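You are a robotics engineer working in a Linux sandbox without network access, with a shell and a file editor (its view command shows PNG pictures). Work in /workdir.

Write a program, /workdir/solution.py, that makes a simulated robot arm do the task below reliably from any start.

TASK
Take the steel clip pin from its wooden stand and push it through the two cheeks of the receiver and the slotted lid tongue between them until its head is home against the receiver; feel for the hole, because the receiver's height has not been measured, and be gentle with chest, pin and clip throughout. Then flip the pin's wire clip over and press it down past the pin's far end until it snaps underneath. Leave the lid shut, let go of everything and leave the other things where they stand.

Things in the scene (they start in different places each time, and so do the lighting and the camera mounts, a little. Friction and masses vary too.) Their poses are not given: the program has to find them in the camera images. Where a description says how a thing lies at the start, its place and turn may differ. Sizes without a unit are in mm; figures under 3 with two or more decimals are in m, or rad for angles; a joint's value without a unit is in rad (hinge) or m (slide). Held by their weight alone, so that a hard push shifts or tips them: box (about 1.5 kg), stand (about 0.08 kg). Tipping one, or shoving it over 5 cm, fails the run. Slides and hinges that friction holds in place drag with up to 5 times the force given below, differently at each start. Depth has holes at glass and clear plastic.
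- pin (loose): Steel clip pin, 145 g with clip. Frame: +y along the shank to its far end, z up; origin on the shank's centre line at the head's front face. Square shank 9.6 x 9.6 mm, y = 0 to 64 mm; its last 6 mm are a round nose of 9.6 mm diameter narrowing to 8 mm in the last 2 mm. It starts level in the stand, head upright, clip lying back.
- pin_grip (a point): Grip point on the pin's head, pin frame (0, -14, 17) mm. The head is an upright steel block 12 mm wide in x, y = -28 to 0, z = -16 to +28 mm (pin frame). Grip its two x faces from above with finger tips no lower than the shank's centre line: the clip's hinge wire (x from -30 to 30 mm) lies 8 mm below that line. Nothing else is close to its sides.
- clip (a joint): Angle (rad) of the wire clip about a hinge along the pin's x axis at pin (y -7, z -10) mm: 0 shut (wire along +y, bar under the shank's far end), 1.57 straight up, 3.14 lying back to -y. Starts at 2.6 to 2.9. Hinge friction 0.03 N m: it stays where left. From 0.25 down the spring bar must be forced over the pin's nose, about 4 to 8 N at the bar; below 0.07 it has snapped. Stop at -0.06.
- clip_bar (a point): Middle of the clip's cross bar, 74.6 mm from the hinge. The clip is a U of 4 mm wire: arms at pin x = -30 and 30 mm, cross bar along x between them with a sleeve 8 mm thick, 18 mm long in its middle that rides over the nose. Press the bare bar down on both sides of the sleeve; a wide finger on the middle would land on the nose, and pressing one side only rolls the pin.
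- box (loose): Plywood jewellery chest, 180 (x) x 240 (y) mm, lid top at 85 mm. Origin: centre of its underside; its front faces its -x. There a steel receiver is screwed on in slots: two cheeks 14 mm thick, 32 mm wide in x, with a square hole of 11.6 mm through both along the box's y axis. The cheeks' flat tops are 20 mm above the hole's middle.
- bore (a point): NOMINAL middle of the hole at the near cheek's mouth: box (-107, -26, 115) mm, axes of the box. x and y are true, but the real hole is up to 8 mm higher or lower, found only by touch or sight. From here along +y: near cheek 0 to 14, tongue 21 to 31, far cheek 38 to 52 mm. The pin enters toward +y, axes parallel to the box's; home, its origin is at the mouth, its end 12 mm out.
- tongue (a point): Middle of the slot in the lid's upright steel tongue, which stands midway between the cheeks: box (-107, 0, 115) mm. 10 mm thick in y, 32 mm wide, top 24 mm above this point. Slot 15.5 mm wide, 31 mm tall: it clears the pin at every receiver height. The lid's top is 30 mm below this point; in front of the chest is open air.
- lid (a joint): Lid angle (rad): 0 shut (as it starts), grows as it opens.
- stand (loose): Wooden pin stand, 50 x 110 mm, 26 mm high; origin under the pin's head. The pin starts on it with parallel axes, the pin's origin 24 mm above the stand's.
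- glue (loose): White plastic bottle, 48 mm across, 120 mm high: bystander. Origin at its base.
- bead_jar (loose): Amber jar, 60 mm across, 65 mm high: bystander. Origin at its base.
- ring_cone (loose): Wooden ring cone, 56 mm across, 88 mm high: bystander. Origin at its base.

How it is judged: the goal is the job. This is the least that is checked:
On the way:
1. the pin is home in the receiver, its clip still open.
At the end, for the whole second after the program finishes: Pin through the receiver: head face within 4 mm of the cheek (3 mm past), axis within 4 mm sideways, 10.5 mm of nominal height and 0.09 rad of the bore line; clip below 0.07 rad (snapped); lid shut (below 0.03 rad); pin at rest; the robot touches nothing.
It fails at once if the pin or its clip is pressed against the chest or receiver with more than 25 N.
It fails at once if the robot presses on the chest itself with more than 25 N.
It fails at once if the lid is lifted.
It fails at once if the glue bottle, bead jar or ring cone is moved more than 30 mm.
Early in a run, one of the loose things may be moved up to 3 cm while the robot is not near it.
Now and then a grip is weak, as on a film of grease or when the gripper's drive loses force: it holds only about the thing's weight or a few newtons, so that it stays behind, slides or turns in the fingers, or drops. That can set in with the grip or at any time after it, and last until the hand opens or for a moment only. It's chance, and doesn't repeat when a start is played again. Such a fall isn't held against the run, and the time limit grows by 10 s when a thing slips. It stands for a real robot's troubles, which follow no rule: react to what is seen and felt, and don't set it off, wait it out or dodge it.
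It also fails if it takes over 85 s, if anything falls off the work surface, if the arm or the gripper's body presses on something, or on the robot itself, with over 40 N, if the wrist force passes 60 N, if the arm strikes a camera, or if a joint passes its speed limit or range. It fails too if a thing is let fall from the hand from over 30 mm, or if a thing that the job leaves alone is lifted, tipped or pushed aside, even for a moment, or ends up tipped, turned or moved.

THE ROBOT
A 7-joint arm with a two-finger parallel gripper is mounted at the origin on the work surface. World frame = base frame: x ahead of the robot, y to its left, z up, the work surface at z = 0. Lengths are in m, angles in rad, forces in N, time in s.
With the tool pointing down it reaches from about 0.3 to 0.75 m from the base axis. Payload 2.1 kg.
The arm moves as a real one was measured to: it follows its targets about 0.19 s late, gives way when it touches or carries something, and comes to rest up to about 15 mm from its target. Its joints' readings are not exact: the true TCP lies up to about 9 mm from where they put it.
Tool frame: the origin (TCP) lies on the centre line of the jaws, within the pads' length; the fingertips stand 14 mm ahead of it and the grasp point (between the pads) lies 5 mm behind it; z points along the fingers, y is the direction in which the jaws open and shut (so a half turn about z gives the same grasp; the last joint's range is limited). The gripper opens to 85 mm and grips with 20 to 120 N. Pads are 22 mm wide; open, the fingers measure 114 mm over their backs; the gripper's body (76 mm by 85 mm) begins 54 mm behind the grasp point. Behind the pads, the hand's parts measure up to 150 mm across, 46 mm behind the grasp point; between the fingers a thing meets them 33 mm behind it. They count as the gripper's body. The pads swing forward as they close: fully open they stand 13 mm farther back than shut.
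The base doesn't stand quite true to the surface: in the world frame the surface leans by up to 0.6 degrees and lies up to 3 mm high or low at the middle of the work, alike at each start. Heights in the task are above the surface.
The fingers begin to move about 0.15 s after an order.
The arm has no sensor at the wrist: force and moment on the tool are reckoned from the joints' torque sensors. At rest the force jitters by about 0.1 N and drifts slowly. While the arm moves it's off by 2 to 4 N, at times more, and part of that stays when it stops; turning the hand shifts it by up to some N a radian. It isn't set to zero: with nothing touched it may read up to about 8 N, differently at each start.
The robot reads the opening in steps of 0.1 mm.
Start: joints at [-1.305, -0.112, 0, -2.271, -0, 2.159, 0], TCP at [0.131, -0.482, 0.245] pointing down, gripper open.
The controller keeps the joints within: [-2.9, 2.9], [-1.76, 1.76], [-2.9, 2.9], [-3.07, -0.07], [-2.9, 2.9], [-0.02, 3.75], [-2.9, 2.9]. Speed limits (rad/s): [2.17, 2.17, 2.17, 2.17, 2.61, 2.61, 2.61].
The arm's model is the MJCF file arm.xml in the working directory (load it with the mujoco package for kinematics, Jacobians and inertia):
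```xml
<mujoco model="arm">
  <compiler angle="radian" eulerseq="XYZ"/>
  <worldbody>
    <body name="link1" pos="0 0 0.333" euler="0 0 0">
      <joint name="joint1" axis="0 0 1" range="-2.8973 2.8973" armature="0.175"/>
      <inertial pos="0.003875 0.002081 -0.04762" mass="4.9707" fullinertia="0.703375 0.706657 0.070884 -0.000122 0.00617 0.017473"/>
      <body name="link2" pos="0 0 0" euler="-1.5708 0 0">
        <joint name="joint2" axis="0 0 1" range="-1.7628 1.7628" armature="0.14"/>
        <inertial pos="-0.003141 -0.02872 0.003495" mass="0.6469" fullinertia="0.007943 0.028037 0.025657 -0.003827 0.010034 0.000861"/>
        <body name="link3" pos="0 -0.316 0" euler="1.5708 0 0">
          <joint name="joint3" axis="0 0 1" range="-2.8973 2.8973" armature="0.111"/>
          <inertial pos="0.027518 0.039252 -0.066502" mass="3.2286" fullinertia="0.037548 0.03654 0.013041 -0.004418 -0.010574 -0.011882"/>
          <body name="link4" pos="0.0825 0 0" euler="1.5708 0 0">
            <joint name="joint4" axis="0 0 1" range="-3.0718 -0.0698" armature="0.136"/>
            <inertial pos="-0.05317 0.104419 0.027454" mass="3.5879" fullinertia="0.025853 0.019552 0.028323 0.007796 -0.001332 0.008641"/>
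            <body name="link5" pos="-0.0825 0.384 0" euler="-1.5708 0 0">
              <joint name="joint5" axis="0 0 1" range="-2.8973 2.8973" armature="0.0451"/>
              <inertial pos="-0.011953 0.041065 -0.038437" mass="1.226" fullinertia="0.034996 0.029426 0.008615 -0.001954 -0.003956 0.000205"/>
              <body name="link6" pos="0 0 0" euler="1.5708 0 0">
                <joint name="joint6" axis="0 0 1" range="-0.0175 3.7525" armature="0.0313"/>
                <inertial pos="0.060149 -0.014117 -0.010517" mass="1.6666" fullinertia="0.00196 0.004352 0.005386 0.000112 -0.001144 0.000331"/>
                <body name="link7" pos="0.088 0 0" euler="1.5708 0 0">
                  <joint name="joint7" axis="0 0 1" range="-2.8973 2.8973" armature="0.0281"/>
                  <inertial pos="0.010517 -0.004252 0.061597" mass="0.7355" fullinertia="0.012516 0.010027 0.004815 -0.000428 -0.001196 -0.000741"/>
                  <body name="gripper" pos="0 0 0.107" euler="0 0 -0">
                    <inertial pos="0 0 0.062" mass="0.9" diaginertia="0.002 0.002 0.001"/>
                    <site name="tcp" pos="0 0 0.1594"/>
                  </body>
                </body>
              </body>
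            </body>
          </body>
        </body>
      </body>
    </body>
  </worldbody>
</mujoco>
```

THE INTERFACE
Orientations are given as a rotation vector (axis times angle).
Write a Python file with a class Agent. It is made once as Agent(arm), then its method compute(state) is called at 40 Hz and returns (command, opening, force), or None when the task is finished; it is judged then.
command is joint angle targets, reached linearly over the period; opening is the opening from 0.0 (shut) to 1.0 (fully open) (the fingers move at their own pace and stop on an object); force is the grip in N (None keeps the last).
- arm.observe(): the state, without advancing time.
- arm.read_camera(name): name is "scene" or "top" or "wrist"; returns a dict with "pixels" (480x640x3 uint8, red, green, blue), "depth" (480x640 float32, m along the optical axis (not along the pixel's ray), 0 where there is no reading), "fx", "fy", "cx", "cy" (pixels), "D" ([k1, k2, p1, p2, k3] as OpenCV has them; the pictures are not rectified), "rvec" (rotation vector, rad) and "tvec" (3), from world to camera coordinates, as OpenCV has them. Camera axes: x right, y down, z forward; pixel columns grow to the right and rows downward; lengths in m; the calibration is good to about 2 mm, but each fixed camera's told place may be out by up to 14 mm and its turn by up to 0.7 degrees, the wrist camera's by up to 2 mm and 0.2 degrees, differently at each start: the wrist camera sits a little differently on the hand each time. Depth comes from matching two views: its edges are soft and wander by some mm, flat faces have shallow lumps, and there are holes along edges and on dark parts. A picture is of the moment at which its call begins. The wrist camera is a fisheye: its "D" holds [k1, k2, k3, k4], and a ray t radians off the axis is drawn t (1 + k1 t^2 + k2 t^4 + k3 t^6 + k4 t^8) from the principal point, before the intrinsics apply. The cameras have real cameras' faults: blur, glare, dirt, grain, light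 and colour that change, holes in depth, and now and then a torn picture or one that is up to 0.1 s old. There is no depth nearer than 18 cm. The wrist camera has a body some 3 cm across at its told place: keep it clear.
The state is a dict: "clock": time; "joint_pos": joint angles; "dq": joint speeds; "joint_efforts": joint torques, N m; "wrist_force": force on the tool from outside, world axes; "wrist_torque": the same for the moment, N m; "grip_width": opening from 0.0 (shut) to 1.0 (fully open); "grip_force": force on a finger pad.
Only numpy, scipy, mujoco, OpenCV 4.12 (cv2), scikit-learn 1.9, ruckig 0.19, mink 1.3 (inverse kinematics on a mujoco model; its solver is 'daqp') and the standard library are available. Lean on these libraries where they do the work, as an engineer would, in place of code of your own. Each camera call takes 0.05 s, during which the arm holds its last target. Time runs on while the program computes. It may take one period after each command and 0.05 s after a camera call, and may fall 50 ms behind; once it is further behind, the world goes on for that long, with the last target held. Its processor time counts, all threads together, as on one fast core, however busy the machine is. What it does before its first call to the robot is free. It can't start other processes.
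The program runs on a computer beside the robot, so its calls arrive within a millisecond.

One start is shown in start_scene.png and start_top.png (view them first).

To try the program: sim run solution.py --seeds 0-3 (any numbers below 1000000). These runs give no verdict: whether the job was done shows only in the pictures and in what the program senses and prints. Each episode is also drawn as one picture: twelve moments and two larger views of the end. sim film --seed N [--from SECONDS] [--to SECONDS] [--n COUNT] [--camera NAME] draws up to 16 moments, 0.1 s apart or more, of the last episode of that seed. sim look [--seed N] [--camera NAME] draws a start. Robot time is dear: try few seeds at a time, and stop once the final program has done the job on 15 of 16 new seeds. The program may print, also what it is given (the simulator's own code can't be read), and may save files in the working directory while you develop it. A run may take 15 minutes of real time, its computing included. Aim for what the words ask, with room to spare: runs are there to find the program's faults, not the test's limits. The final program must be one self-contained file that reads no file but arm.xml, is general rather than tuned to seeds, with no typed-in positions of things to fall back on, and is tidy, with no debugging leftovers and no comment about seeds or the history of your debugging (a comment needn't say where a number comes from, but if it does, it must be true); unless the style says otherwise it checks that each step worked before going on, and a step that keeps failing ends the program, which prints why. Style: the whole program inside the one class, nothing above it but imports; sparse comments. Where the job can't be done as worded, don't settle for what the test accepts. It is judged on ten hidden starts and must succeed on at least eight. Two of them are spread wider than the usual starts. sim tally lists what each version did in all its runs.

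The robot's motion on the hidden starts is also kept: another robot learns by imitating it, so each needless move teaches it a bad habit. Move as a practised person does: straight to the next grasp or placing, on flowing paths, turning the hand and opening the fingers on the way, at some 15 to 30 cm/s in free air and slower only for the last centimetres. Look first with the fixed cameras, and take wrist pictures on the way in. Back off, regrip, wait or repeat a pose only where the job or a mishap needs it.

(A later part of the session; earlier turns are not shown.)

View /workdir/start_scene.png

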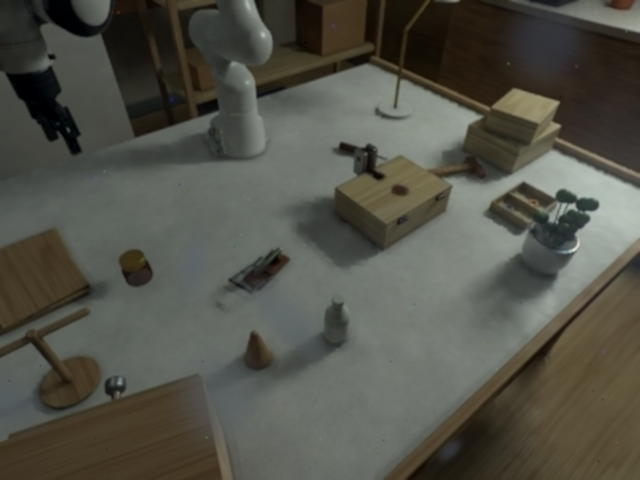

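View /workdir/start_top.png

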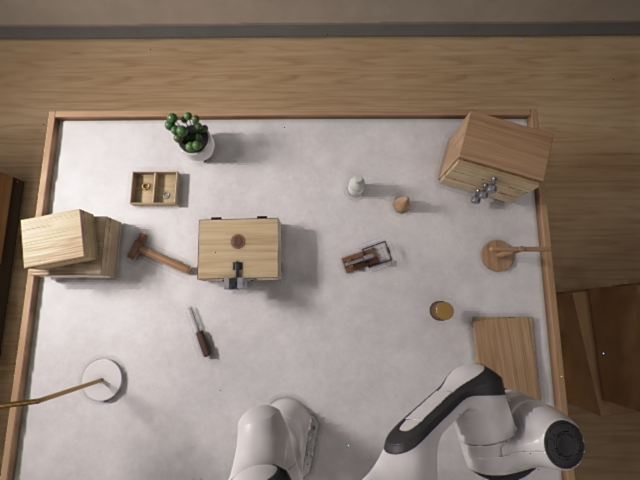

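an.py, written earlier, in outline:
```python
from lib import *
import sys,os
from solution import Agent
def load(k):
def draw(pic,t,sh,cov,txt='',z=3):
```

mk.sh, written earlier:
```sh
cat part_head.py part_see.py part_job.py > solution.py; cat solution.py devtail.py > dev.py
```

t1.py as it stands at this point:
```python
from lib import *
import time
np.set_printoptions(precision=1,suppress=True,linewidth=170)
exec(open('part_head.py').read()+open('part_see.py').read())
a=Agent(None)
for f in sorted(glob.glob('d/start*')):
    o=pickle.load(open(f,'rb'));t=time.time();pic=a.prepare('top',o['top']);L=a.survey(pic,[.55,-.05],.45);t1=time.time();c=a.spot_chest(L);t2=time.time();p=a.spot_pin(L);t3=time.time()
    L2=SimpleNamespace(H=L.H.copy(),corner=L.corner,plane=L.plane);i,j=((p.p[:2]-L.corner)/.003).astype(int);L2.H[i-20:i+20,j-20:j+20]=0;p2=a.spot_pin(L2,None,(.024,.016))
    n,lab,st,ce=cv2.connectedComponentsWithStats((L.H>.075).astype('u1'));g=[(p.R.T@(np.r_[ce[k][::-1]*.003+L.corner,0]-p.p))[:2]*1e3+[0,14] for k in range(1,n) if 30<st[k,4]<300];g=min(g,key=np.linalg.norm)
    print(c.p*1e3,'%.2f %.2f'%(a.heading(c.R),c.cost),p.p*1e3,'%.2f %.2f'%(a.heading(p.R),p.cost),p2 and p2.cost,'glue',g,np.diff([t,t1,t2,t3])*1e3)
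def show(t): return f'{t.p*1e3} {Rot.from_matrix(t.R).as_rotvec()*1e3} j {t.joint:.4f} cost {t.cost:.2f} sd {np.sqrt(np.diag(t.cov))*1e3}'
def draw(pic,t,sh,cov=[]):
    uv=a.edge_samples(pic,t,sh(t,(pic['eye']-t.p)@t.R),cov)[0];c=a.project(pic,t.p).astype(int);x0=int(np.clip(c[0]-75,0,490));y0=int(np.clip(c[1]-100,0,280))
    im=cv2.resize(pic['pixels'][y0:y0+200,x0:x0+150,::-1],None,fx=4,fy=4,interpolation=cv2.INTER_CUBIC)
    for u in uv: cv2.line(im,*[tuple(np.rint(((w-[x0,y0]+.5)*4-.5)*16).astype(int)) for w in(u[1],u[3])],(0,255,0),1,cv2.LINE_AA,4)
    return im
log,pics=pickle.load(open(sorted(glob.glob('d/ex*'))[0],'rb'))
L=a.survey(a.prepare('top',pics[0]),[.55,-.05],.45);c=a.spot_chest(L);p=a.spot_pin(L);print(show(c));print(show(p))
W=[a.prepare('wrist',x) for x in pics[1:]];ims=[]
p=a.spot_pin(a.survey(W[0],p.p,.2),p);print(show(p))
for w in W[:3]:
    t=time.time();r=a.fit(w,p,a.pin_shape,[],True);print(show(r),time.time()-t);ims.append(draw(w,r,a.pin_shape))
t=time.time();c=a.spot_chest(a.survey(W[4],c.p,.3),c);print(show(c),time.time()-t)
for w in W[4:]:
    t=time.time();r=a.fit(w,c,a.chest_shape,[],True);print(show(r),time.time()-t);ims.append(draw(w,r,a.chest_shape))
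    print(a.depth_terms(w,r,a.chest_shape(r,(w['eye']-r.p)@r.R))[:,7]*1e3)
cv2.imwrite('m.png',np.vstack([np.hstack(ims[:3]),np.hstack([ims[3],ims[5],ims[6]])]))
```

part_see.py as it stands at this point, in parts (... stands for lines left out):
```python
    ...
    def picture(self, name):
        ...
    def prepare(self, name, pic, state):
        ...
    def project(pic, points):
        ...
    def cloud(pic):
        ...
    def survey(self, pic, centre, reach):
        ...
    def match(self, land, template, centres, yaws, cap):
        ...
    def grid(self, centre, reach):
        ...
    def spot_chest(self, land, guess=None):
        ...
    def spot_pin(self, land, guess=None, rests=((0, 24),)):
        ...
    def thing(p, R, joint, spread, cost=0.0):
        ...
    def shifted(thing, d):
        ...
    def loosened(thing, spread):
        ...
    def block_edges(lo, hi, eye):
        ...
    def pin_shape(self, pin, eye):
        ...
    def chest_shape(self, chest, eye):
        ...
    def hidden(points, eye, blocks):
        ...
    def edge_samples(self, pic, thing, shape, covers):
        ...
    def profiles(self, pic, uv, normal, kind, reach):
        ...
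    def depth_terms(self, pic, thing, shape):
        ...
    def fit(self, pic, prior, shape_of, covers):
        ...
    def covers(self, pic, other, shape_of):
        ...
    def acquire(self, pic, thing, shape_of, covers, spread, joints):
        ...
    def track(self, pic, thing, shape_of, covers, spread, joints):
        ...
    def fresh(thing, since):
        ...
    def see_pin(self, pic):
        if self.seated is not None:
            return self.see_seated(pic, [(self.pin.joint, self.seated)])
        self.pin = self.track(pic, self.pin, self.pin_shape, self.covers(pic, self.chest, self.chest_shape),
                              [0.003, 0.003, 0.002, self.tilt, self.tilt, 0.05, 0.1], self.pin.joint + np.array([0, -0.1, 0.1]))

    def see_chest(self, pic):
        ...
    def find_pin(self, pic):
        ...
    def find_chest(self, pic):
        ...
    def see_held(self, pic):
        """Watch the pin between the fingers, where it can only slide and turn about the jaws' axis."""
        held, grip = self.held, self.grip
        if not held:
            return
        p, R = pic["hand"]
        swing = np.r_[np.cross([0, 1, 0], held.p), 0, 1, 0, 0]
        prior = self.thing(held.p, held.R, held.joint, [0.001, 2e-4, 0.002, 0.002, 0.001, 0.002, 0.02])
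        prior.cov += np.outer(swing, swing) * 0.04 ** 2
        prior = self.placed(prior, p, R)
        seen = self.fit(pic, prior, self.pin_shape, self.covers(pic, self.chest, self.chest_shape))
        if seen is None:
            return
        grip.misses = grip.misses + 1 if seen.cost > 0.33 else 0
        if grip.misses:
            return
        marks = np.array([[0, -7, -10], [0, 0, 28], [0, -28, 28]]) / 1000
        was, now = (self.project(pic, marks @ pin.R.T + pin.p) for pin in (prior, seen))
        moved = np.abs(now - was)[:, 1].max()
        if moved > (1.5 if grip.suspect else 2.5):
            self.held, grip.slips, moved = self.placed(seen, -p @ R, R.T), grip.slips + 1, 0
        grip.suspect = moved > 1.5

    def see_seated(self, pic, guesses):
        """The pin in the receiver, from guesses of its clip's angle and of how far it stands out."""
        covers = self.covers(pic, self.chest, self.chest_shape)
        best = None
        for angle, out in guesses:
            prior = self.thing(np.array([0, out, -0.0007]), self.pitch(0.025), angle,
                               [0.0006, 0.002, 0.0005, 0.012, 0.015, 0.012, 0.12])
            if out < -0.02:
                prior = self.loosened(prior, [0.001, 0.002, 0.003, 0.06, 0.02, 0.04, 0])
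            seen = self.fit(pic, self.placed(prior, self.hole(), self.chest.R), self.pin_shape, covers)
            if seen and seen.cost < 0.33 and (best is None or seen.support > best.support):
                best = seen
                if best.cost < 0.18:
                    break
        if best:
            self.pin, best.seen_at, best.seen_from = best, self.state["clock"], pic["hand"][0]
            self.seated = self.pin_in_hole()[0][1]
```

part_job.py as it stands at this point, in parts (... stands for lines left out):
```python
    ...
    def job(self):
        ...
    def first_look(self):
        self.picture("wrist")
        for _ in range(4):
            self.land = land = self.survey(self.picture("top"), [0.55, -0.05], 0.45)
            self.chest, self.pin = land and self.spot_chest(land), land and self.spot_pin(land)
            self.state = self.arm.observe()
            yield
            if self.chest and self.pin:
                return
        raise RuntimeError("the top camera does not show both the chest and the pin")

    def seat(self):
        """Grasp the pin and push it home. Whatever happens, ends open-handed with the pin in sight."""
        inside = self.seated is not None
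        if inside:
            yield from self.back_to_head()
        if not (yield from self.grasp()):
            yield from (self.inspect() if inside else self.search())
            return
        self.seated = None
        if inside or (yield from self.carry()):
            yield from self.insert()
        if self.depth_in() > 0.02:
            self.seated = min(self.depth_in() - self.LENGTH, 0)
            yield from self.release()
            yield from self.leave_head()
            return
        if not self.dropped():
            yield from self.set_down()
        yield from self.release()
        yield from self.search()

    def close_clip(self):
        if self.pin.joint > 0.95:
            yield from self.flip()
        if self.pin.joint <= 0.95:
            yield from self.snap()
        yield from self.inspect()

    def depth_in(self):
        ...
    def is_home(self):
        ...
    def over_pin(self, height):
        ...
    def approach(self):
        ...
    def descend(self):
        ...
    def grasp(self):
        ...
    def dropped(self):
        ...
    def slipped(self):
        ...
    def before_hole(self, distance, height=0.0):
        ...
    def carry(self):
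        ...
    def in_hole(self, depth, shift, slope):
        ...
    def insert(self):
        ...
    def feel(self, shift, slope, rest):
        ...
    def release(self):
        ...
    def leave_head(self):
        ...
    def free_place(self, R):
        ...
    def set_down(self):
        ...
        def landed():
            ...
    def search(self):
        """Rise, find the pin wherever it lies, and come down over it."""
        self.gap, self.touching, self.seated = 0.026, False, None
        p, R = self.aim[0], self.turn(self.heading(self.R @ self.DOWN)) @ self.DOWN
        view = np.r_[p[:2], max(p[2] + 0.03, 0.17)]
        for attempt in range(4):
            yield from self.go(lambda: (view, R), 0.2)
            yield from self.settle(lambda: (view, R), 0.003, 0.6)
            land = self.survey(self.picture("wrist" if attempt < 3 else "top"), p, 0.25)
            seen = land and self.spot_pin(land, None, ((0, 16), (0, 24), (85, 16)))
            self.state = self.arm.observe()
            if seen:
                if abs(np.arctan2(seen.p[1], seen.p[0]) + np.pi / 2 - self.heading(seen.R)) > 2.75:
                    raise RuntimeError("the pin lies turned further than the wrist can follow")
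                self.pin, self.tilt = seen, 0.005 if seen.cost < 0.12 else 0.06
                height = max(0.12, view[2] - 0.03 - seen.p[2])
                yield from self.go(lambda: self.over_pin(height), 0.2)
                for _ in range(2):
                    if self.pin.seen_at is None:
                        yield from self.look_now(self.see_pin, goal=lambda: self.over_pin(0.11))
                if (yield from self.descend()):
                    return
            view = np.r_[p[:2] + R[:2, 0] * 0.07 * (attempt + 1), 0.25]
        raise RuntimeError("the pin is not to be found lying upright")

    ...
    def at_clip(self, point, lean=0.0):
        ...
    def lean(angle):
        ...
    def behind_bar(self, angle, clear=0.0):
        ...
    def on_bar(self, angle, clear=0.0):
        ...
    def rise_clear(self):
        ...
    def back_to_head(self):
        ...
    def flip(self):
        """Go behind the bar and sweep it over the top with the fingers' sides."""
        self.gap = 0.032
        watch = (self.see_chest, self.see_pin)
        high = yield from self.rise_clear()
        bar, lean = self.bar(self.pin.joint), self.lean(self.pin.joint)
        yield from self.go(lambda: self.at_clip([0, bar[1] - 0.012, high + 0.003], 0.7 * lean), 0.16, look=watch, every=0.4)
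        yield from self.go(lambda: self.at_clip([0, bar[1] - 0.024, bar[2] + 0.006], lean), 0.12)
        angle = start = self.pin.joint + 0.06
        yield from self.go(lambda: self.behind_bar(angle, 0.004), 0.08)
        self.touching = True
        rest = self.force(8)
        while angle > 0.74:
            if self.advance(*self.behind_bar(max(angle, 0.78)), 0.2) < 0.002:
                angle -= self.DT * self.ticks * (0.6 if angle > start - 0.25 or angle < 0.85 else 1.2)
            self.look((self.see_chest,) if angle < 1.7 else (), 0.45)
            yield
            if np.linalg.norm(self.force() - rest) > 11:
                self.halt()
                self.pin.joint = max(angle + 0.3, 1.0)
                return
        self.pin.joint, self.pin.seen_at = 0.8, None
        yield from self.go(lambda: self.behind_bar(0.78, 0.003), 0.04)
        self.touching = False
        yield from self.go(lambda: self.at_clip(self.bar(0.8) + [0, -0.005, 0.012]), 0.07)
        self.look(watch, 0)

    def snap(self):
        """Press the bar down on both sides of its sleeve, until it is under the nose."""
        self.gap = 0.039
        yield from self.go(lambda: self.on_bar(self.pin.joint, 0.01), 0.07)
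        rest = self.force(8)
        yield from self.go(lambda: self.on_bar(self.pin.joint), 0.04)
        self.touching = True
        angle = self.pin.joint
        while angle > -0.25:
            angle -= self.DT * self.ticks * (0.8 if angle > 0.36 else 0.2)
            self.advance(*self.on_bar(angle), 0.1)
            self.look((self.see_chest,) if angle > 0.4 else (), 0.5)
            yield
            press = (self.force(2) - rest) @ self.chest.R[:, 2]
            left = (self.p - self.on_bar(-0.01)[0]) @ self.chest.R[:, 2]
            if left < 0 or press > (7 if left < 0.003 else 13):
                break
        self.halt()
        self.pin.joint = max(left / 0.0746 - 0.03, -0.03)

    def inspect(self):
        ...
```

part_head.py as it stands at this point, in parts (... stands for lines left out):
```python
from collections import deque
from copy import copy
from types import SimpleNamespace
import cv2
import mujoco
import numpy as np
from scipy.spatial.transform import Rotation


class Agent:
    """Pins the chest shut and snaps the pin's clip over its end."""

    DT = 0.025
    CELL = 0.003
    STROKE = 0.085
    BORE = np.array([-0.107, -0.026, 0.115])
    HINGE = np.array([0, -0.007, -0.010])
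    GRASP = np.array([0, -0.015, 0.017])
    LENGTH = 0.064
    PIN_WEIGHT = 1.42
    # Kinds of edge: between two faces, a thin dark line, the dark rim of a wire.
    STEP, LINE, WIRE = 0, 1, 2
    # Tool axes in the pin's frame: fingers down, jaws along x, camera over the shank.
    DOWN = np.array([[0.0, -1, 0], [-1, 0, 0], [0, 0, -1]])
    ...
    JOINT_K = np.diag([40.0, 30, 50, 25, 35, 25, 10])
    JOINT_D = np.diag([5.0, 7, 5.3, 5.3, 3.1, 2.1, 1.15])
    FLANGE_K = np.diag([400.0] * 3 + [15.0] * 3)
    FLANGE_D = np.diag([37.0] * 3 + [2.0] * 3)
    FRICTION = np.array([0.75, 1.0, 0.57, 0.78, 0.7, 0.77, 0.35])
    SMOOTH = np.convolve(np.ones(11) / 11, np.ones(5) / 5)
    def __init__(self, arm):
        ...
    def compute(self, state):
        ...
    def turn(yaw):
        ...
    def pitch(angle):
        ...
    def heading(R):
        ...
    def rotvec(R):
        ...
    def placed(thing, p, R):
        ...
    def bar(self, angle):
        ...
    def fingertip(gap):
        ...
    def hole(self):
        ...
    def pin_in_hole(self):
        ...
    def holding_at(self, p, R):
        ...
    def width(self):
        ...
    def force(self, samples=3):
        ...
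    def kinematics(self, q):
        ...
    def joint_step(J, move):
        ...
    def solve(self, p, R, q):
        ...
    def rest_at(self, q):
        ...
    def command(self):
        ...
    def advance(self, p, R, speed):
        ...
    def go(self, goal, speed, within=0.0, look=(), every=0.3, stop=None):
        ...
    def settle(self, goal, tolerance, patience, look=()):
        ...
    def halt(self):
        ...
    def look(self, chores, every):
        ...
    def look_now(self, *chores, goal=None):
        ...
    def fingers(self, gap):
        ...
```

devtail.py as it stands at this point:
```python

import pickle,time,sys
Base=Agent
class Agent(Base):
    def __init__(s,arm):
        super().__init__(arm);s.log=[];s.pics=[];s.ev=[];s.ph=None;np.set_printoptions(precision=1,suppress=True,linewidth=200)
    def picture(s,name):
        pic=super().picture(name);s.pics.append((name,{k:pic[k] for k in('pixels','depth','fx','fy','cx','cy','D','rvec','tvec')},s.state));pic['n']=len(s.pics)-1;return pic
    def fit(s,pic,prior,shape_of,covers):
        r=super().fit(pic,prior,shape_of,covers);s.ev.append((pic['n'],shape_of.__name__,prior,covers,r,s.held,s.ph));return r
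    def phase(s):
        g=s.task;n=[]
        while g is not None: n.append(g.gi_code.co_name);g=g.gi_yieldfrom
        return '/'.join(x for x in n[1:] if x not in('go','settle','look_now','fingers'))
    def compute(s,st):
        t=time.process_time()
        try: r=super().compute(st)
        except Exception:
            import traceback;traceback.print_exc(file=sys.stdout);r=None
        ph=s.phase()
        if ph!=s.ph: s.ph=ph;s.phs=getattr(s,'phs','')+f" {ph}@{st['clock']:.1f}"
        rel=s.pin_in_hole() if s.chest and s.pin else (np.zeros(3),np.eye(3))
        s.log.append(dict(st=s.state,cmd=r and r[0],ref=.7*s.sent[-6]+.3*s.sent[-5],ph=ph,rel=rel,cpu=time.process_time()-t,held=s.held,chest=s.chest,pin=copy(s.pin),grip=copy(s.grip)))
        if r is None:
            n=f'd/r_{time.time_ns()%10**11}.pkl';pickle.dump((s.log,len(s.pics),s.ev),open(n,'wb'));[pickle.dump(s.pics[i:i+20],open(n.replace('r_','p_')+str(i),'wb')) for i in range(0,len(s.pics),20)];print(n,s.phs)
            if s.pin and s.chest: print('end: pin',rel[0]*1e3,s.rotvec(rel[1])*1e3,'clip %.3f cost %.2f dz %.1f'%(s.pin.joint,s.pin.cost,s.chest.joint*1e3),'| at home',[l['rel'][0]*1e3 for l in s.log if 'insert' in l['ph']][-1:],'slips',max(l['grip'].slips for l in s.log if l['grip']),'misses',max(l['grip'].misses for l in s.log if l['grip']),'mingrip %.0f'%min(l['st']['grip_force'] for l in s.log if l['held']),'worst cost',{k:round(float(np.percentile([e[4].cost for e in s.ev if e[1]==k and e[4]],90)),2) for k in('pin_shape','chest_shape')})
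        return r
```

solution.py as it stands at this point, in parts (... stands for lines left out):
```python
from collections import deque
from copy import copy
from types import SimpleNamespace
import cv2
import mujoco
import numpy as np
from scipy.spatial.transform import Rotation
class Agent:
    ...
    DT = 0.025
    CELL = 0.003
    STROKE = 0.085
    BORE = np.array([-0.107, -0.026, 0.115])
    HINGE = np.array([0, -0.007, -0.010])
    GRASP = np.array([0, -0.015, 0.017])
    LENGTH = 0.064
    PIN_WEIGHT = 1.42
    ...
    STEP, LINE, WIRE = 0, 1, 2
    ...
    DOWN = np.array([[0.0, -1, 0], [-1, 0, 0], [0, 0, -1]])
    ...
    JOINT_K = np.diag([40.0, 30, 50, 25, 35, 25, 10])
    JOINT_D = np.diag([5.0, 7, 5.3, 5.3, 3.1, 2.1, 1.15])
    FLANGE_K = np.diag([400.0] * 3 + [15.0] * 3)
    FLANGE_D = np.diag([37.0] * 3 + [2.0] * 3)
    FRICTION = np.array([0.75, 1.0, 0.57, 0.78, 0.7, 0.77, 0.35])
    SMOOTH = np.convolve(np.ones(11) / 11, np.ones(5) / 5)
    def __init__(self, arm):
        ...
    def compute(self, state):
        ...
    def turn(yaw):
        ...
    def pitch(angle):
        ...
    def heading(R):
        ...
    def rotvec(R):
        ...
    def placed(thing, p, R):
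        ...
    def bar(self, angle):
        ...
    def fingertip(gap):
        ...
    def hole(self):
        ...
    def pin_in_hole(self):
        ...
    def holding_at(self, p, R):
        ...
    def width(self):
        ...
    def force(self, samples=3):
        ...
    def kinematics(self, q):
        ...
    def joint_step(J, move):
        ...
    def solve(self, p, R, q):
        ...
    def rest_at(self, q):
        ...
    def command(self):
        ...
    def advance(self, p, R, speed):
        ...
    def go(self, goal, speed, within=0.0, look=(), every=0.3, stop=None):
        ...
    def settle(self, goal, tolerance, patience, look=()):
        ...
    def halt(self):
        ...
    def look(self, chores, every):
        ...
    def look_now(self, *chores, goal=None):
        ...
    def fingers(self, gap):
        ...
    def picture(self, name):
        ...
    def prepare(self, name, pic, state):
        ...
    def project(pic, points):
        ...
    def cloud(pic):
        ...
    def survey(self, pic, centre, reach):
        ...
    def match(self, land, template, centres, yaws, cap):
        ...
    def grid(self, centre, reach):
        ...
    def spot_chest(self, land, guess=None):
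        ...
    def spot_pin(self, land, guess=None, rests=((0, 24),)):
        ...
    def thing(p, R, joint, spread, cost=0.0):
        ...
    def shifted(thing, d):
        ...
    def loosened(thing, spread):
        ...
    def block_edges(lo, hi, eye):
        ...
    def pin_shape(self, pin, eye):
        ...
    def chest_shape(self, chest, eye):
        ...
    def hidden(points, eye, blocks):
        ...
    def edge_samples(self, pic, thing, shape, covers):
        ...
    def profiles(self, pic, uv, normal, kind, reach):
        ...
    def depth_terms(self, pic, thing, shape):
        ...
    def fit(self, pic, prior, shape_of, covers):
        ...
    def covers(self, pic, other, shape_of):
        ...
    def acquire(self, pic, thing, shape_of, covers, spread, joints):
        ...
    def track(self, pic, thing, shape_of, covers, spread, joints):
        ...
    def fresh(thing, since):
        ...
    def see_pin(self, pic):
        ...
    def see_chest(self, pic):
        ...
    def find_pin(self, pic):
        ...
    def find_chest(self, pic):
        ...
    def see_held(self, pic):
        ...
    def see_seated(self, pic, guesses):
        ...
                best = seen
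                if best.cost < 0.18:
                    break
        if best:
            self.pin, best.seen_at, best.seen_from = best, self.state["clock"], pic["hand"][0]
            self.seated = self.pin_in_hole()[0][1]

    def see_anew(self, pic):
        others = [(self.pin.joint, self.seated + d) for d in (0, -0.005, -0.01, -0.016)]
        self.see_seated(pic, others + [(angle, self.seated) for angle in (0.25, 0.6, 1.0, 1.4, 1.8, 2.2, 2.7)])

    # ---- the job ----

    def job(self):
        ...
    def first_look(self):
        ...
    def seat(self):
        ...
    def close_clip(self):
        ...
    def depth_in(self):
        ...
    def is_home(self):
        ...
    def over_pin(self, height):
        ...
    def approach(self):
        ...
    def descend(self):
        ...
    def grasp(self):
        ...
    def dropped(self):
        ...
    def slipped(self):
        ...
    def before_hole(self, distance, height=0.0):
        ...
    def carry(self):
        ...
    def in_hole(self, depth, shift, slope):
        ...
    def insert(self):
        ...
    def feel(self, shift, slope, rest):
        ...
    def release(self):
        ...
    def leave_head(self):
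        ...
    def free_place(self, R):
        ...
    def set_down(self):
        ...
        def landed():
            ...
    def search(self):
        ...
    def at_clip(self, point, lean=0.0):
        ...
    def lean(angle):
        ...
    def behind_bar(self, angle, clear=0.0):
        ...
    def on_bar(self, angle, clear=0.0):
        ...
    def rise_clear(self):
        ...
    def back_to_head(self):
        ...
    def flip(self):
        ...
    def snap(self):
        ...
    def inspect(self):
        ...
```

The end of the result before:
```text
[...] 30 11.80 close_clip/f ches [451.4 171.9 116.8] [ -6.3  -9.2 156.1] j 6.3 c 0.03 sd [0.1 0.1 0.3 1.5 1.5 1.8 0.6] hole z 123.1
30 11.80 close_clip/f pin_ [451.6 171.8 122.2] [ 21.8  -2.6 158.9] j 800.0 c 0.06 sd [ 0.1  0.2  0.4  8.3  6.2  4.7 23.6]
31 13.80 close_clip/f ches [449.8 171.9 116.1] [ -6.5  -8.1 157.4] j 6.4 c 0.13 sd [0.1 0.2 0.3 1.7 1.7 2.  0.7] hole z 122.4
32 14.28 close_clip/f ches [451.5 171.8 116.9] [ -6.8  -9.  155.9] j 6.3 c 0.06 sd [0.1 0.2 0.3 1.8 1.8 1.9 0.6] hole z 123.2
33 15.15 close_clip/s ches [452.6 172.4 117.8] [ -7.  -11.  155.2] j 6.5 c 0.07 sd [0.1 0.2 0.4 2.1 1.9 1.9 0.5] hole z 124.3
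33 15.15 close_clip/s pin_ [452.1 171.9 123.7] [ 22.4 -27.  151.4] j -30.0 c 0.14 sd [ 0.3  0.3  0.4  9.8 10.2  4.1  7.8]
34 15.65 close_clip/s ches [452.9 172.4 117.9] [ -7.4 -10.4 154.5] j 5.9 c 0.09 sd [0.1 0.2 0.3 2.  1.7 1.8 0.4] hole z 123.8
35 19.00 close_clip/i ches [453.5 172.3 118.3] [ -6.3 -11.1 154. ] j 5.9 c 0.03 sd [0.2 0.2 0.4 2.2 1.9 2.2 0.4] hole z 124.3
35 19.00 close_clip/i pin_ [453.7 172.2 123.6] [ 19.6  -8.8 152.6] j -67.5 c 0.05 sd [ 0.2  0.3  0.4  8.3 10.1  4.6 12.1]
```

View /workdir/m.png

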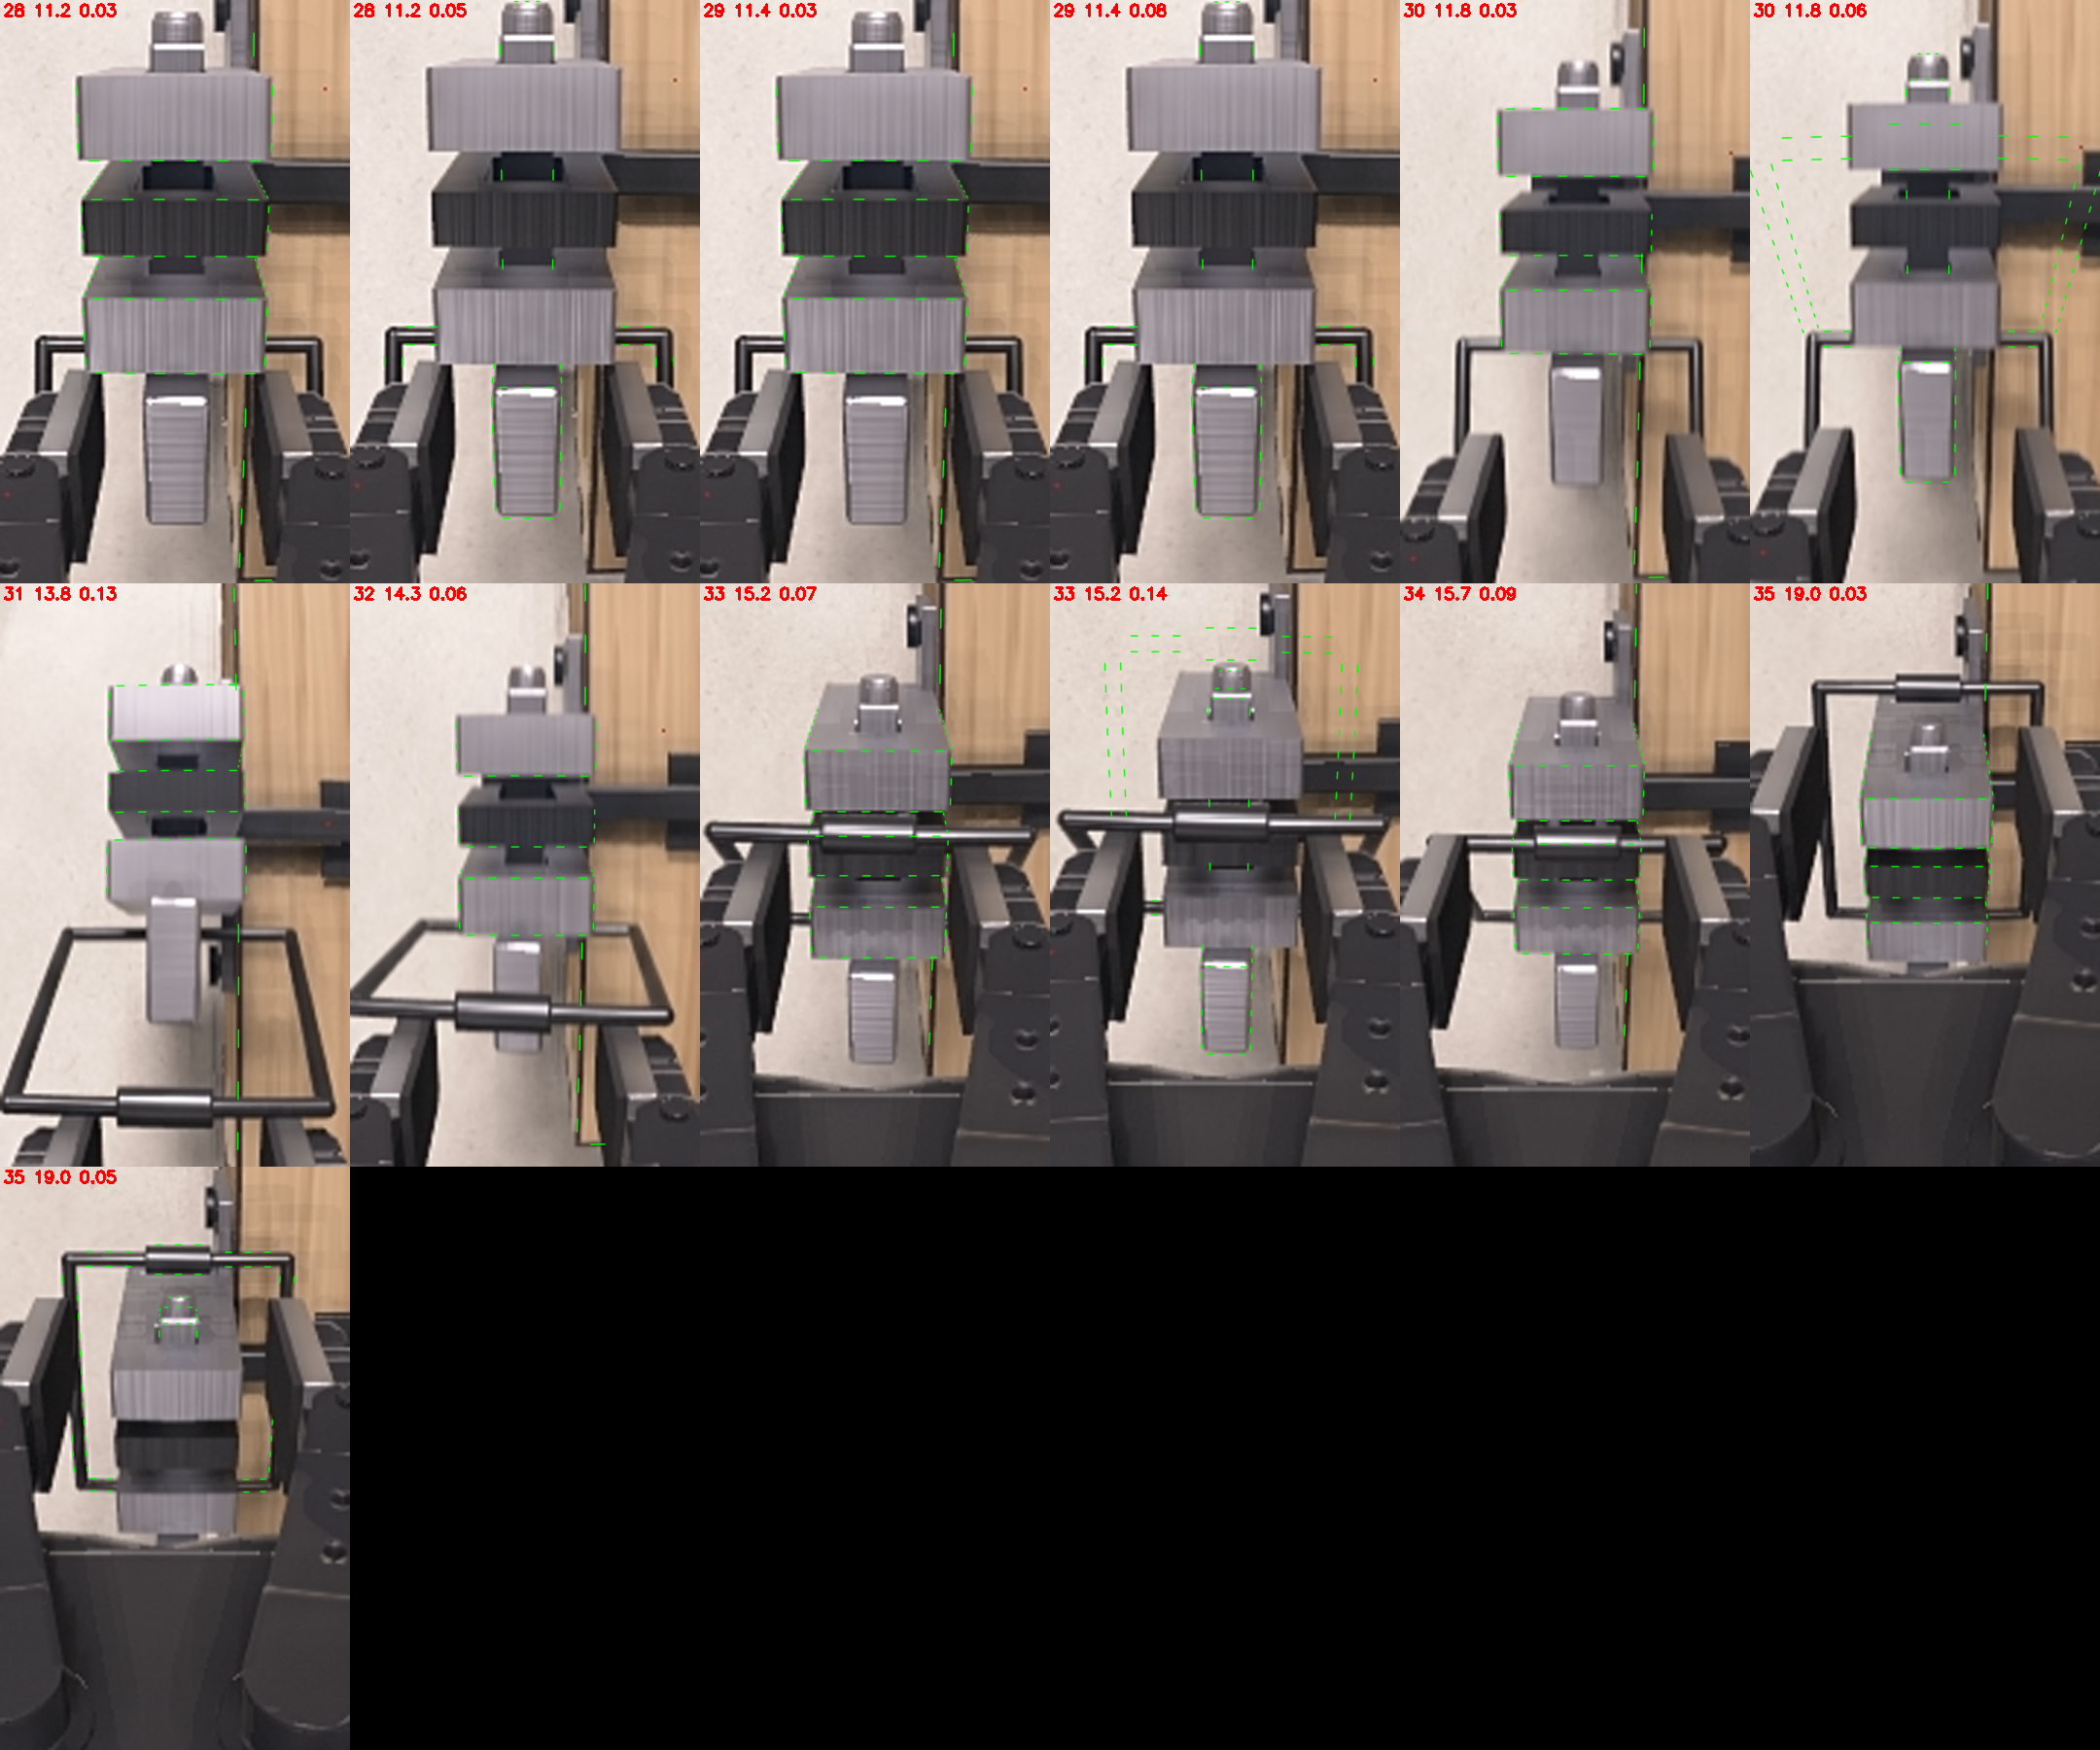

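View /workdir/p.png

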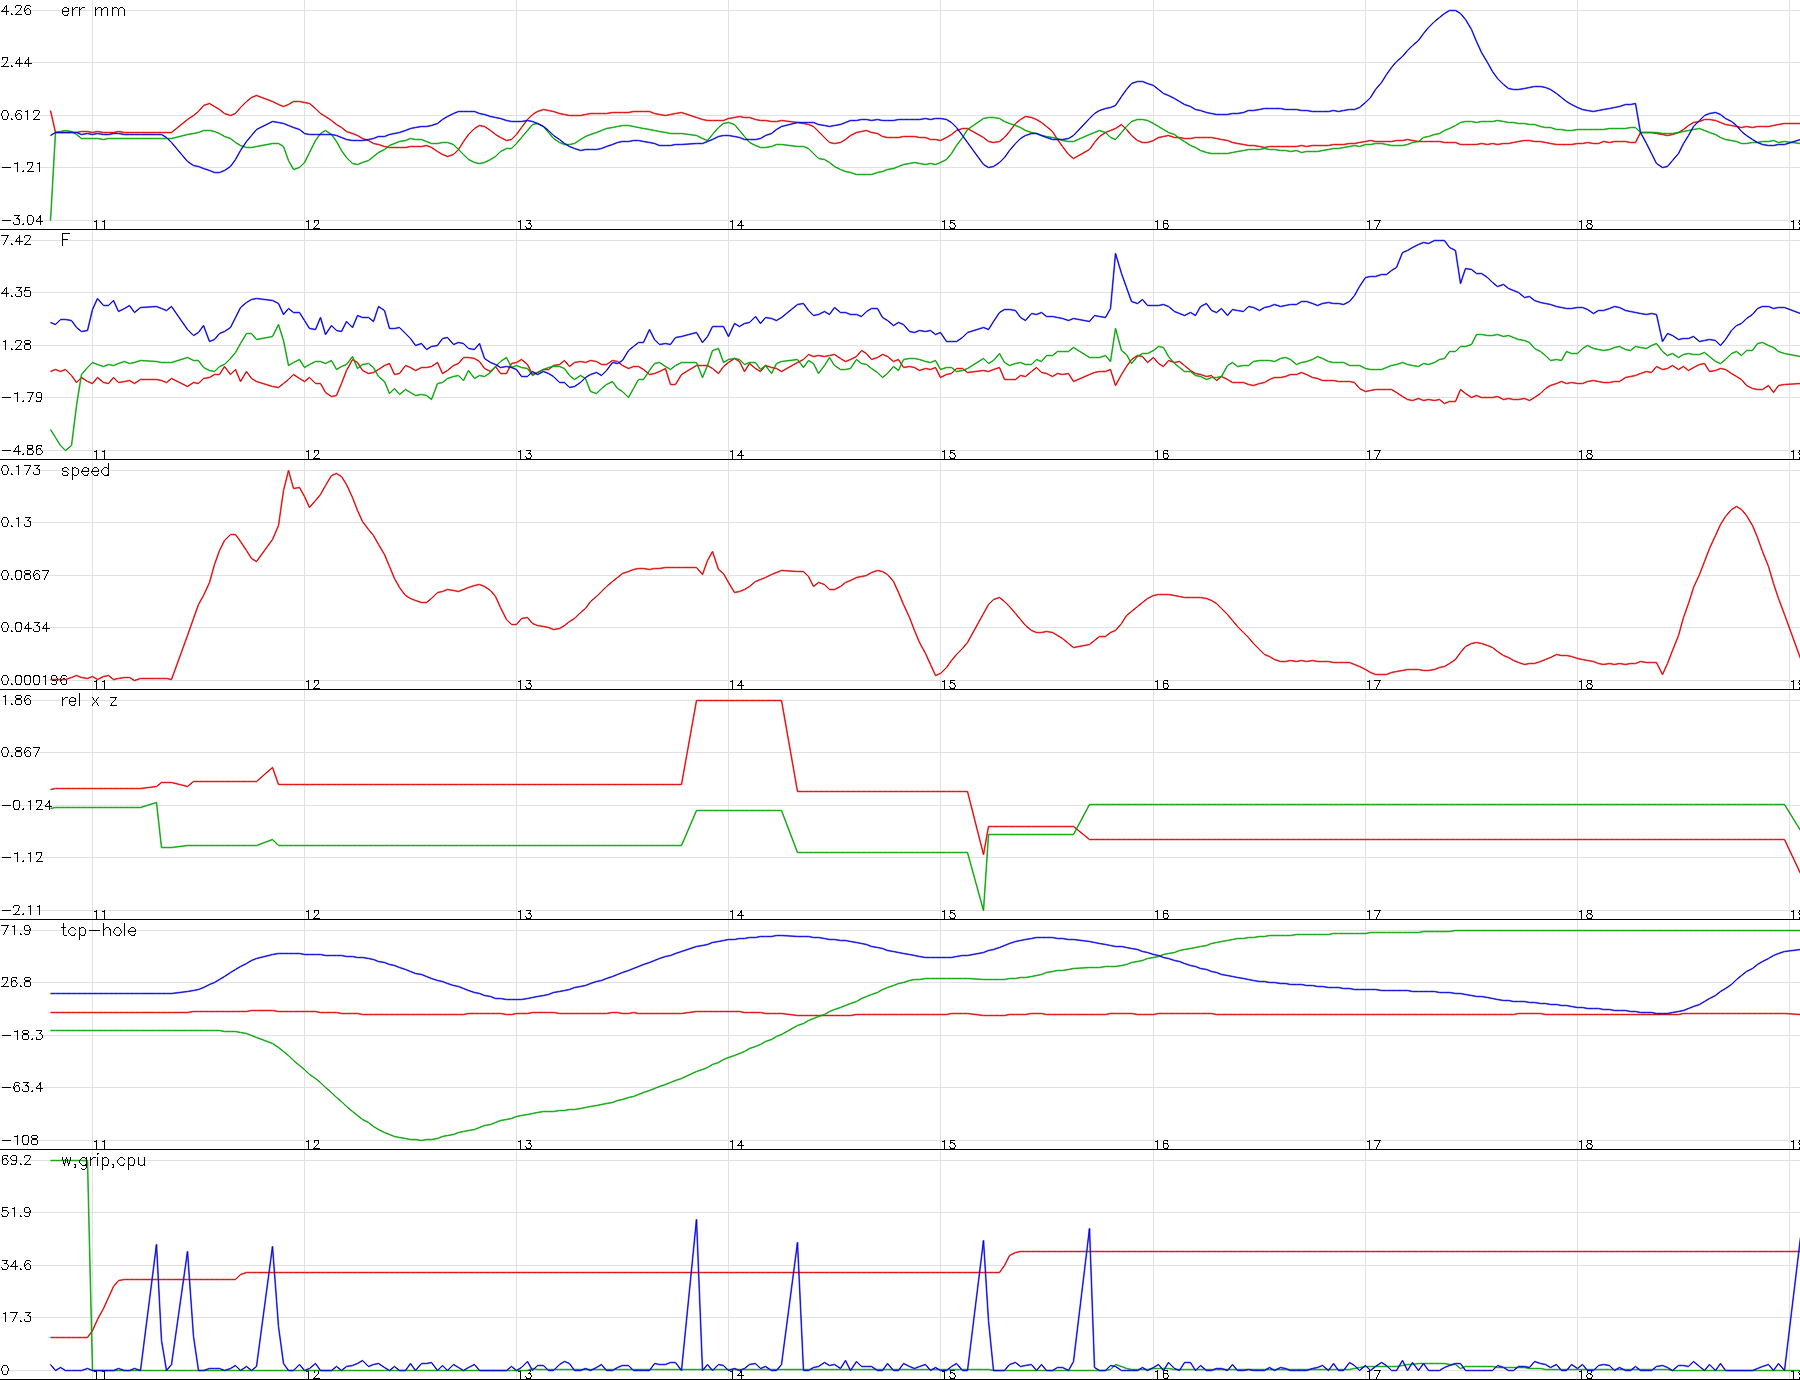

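```bash
cd /workdir; python - <<'E'
def rep(a,b):
    global s
    assert a in s,a
    s=s.replace(a,b)
s=open('part_see.py').read()
rep('''            prior = self.thing(np.array([0, out, -0.0007]), self.pitch(0.025), angle,
                               [0.0006, 0.002, 0.0005, 0.012, 0.015, 0.012, 0.12])
            if out < -0.02:
                prior = self.loosened(prior, [0.001, 0.002, 0.003, 0.06, 0.02, 0.04, 0])
''','''            # The heavy head sags as far as the hole's play allows.
            sag = np.interp(out + self.LENGTH, (0.012, 0.016, 0.038, 0.04, 0.064), (0.19, 0.14, 0.14, 0.05, 0.025))
            prior = self.thing(np.array([0, out, out * sag - 0.0007]), self.pitch(sag), angle,
                               [0.0006 - 0.04 * out, 0.002, 0.0005 - 0.04 * out, 0.005 + 0.3 * sag, 0.015, 0.4 * sag, doubt])
''')
rep("def see_seated(self, pic, guesses):","def see_seated(self, pic, guesses, doubt):")
rep("[(self.pin.joint, self.seated)])","[(self.pin.joint, self.seated)], 0.03)")
rep("(0.25, 0.6, 1.0, 1.4, 1.8, 2.2, 2.7)])","(0.25, 0.6, 1.0, 1.4, 1.8, 2.2, 2.7)], 0.12)")
rep('''    def see_anew(''','''    def see_clip(self, pic):
        self.see_seated(pic, [(self.pin.joint, self.seated)], 0.08)

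    def see_anew(''')
rep("if seen.cost > 0.33 else 0","if seen.cost > max(0.33, grip.held.cost + 0.12) else 0")
rep("seen.cost < 0.33 and (best","seen.cost < 0.36 and (best")
rep("self.seated = self.pin_in_hole()[0][1]","self.seated = min(self.pin_in_hole()[0][1], 0)")
open('part_see.py','w').write(s)
s=open('part_job.py').read()
rep("if self.depth_in() > 0.02:","if self.depth_in() > 0.013:")
rep('''        if self.pin.joint > 0.95:
            yield from self.flip()
        if self.pin.joint <= 0.95:
            yield from self.snap()
''','''        if self.pin.joint < 0.95 or (yield from self.flip()):
            yield from self.snap()
''')
rep('''with the fingers' sides."""''','''with the fingers' sides. True if it is seen there."""''')
rep('''                self.pin.joint = max(angle + 0.3, 1.0)
                return
''','''                self.pin.joint = angle + 0.3
                return False
''')
rep('''        self.look(watch, 0)
''','''        self.gap = 0.039
        for _ in range(3):
            yield from self.look_now(self.see_chest, self.see_clip, goal=lambda: self.on_bar(0.8, 0.01))
            if self.pin.seen_at is not None:
                return self.is_home() and self.pin.joint < 0.95
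        return False
''')
rep('''        self.gap = 0.039
        yield from self.go(lambda: self.on_bar(self.pin.joint, 0.01), 0.07)
        rest = self.force(8)
''','''        self.gap = 0.039
        if np.linalg.norm(self.aim[0] - self.on_bar(self.pin.joint)[0]) > 0.02:
            high = yield from self.rise_clear()
            yield from self.go(lambda: self.on_bar(self.pin.joint, high - self.bar(self.pin.joint)[2]), 0.15)
        yield from self.go(lambda: self.on_bar(self.pin.joint, 0.01), 0.07)
        rest = self.force(8)
''')
rep('self.survey(self.picture("top"), [0.55, -0.05], 0.45)','self.survey(self.picture("top"), self.BENCH, 0.52)')
rep('''            land = self.survey(self.picture("wrist" if attempt < 3 else "top"), p, 0.25)
''','''            if attempt < 3:
                land = self.survey(self.picture("wrist"), p, 0.25)
            else:
                land = self.survey(self.picture("top"), self.BENCH, 0.52)
''')
open('part_job.py','w').write(s)
s=open('part_head.py').read()
rep("    STROKE = 0.085\n","    STROKE = 0.085\n    BENCH = (0.55, 0.0)\n")
open('part_head.py','w').write(s)
s=open('devtail.py').read()
rep("prior,covers,r,s.held","prior,covers,copy(r),s.held")
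open('devtail.py','w').write(s)
E
sh mk.sh; cat > t2.py <<'E'
from an import *
import time
for f in sorted(glob.glob('d/start*')):
    o=pickle.load(open(f,'rb'));t=time.time();pic=a.prepare('top',o['top'],o['st']);L=a.survey(pic,a.BENCH,.52);c=a.spot_chest(L);p=a.spot_pin(L);t=time.time()-t
    i,j=((p.p[:2]-L.corner)/.003).astype(int);L.H[i-12:i+12,j-12:j+12]=0;p2=a.spot_pin(L);p3=a.spot_pin(L,None,((0,16),(0,24),(85,16)))
    print(c.p*1e3,'%.2f %.2f'%(a.heading(c.R),c.cost),p.p*1e3,'%.2f %.2f'%(a.heading(p.R),p.cost),[x and (round(float(x.cost),2),x.p*1e3) for x in(p2,p3)],'%.0fms'%(t*1e3))
E
OMP_NUM_THREADS=1 python t2.py
```

```text
[438.3  22.3 119.1] 0.04 0.25 [ 441.7 -246.4   27.9] -0.07 0.21 [None, None] 143ms
[504.7 159.  122.6] -0.19 0.28 [ 591.3 -317.3   26.9] -0.07 0.20 [None, None] 100ms
[513.   62.4 105.2] 0.23 0.27 [ 561.2 -192.8    9.3] 0.51 0.17 [None, None] 100ms
[504.7 165.  117.4] -0.24 0.30 [ 622.5 -251.8   21.8] -0.11 0.25 [None, (0.31, array([ 616.2, -326. ,   13.1]))] 97ms
[469.1 193.9 108.7] -0.11 0.30 [ 503.2 -293.7   13.3] -0.48 0.20 [None, None] 87ms
[432.5 150.3 110.9] -0.02 0.29 [ 513.4 -249.6   20.1] 0.46 0.21 [None, None] 89ms
[503.7  32.5 100.2] -0.23 0.28 [ 595.5 -244.2    6.5] 0.36 0.22 [None, None] 96ms
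[395.5 141.2 112.9] -0.14 0.26 [ 438.9 -233.2   19.5] -0.08 0.16 [None, (0.34, array([ 427. , -308. ,   10.8]))] 91ms
[437.3 163.9 121. ] 0.16 0.28 [ 576.3 -166.5   27.8] 0.16 0.21 [None, None] 87ms
[445.2 150.5 113. ] 0.13 0.28 [ 649.5 -305.4   19.4] -0.67 0.21 [None, None] 84ms
[456.8  26.9 111.5] -0.18 0.27 [ 419.4 -334.5   14. ] -0.54 0.19 [None, None] 83ms
[438.3 142.1 115.1] -0.23 0.28 [ 450.4 -211.    21.6] 0.29 0.18 [None, None] 87ms
[516.9  47.6 121.7] -0.13 0.27 [ 533.2 -352.4   26.2] 0.48 0.19 [None, None] 87ms
[360.2 261.8 111.3] -0.20 0.26 [ 415.  -332.1   11.8] 0.24 0.18 [None, None] 90ms
[474.9 109.9 116. ] 0.19 0.26 [ 628.8 -168.8   23.4] 0.48 0.18 [None, None] 91ms
[443.4  68.2 114.1] -0.24 0.27 [ 419.7 -277.8   18.5] -0.42 0.17 [None, None] 97ms
```

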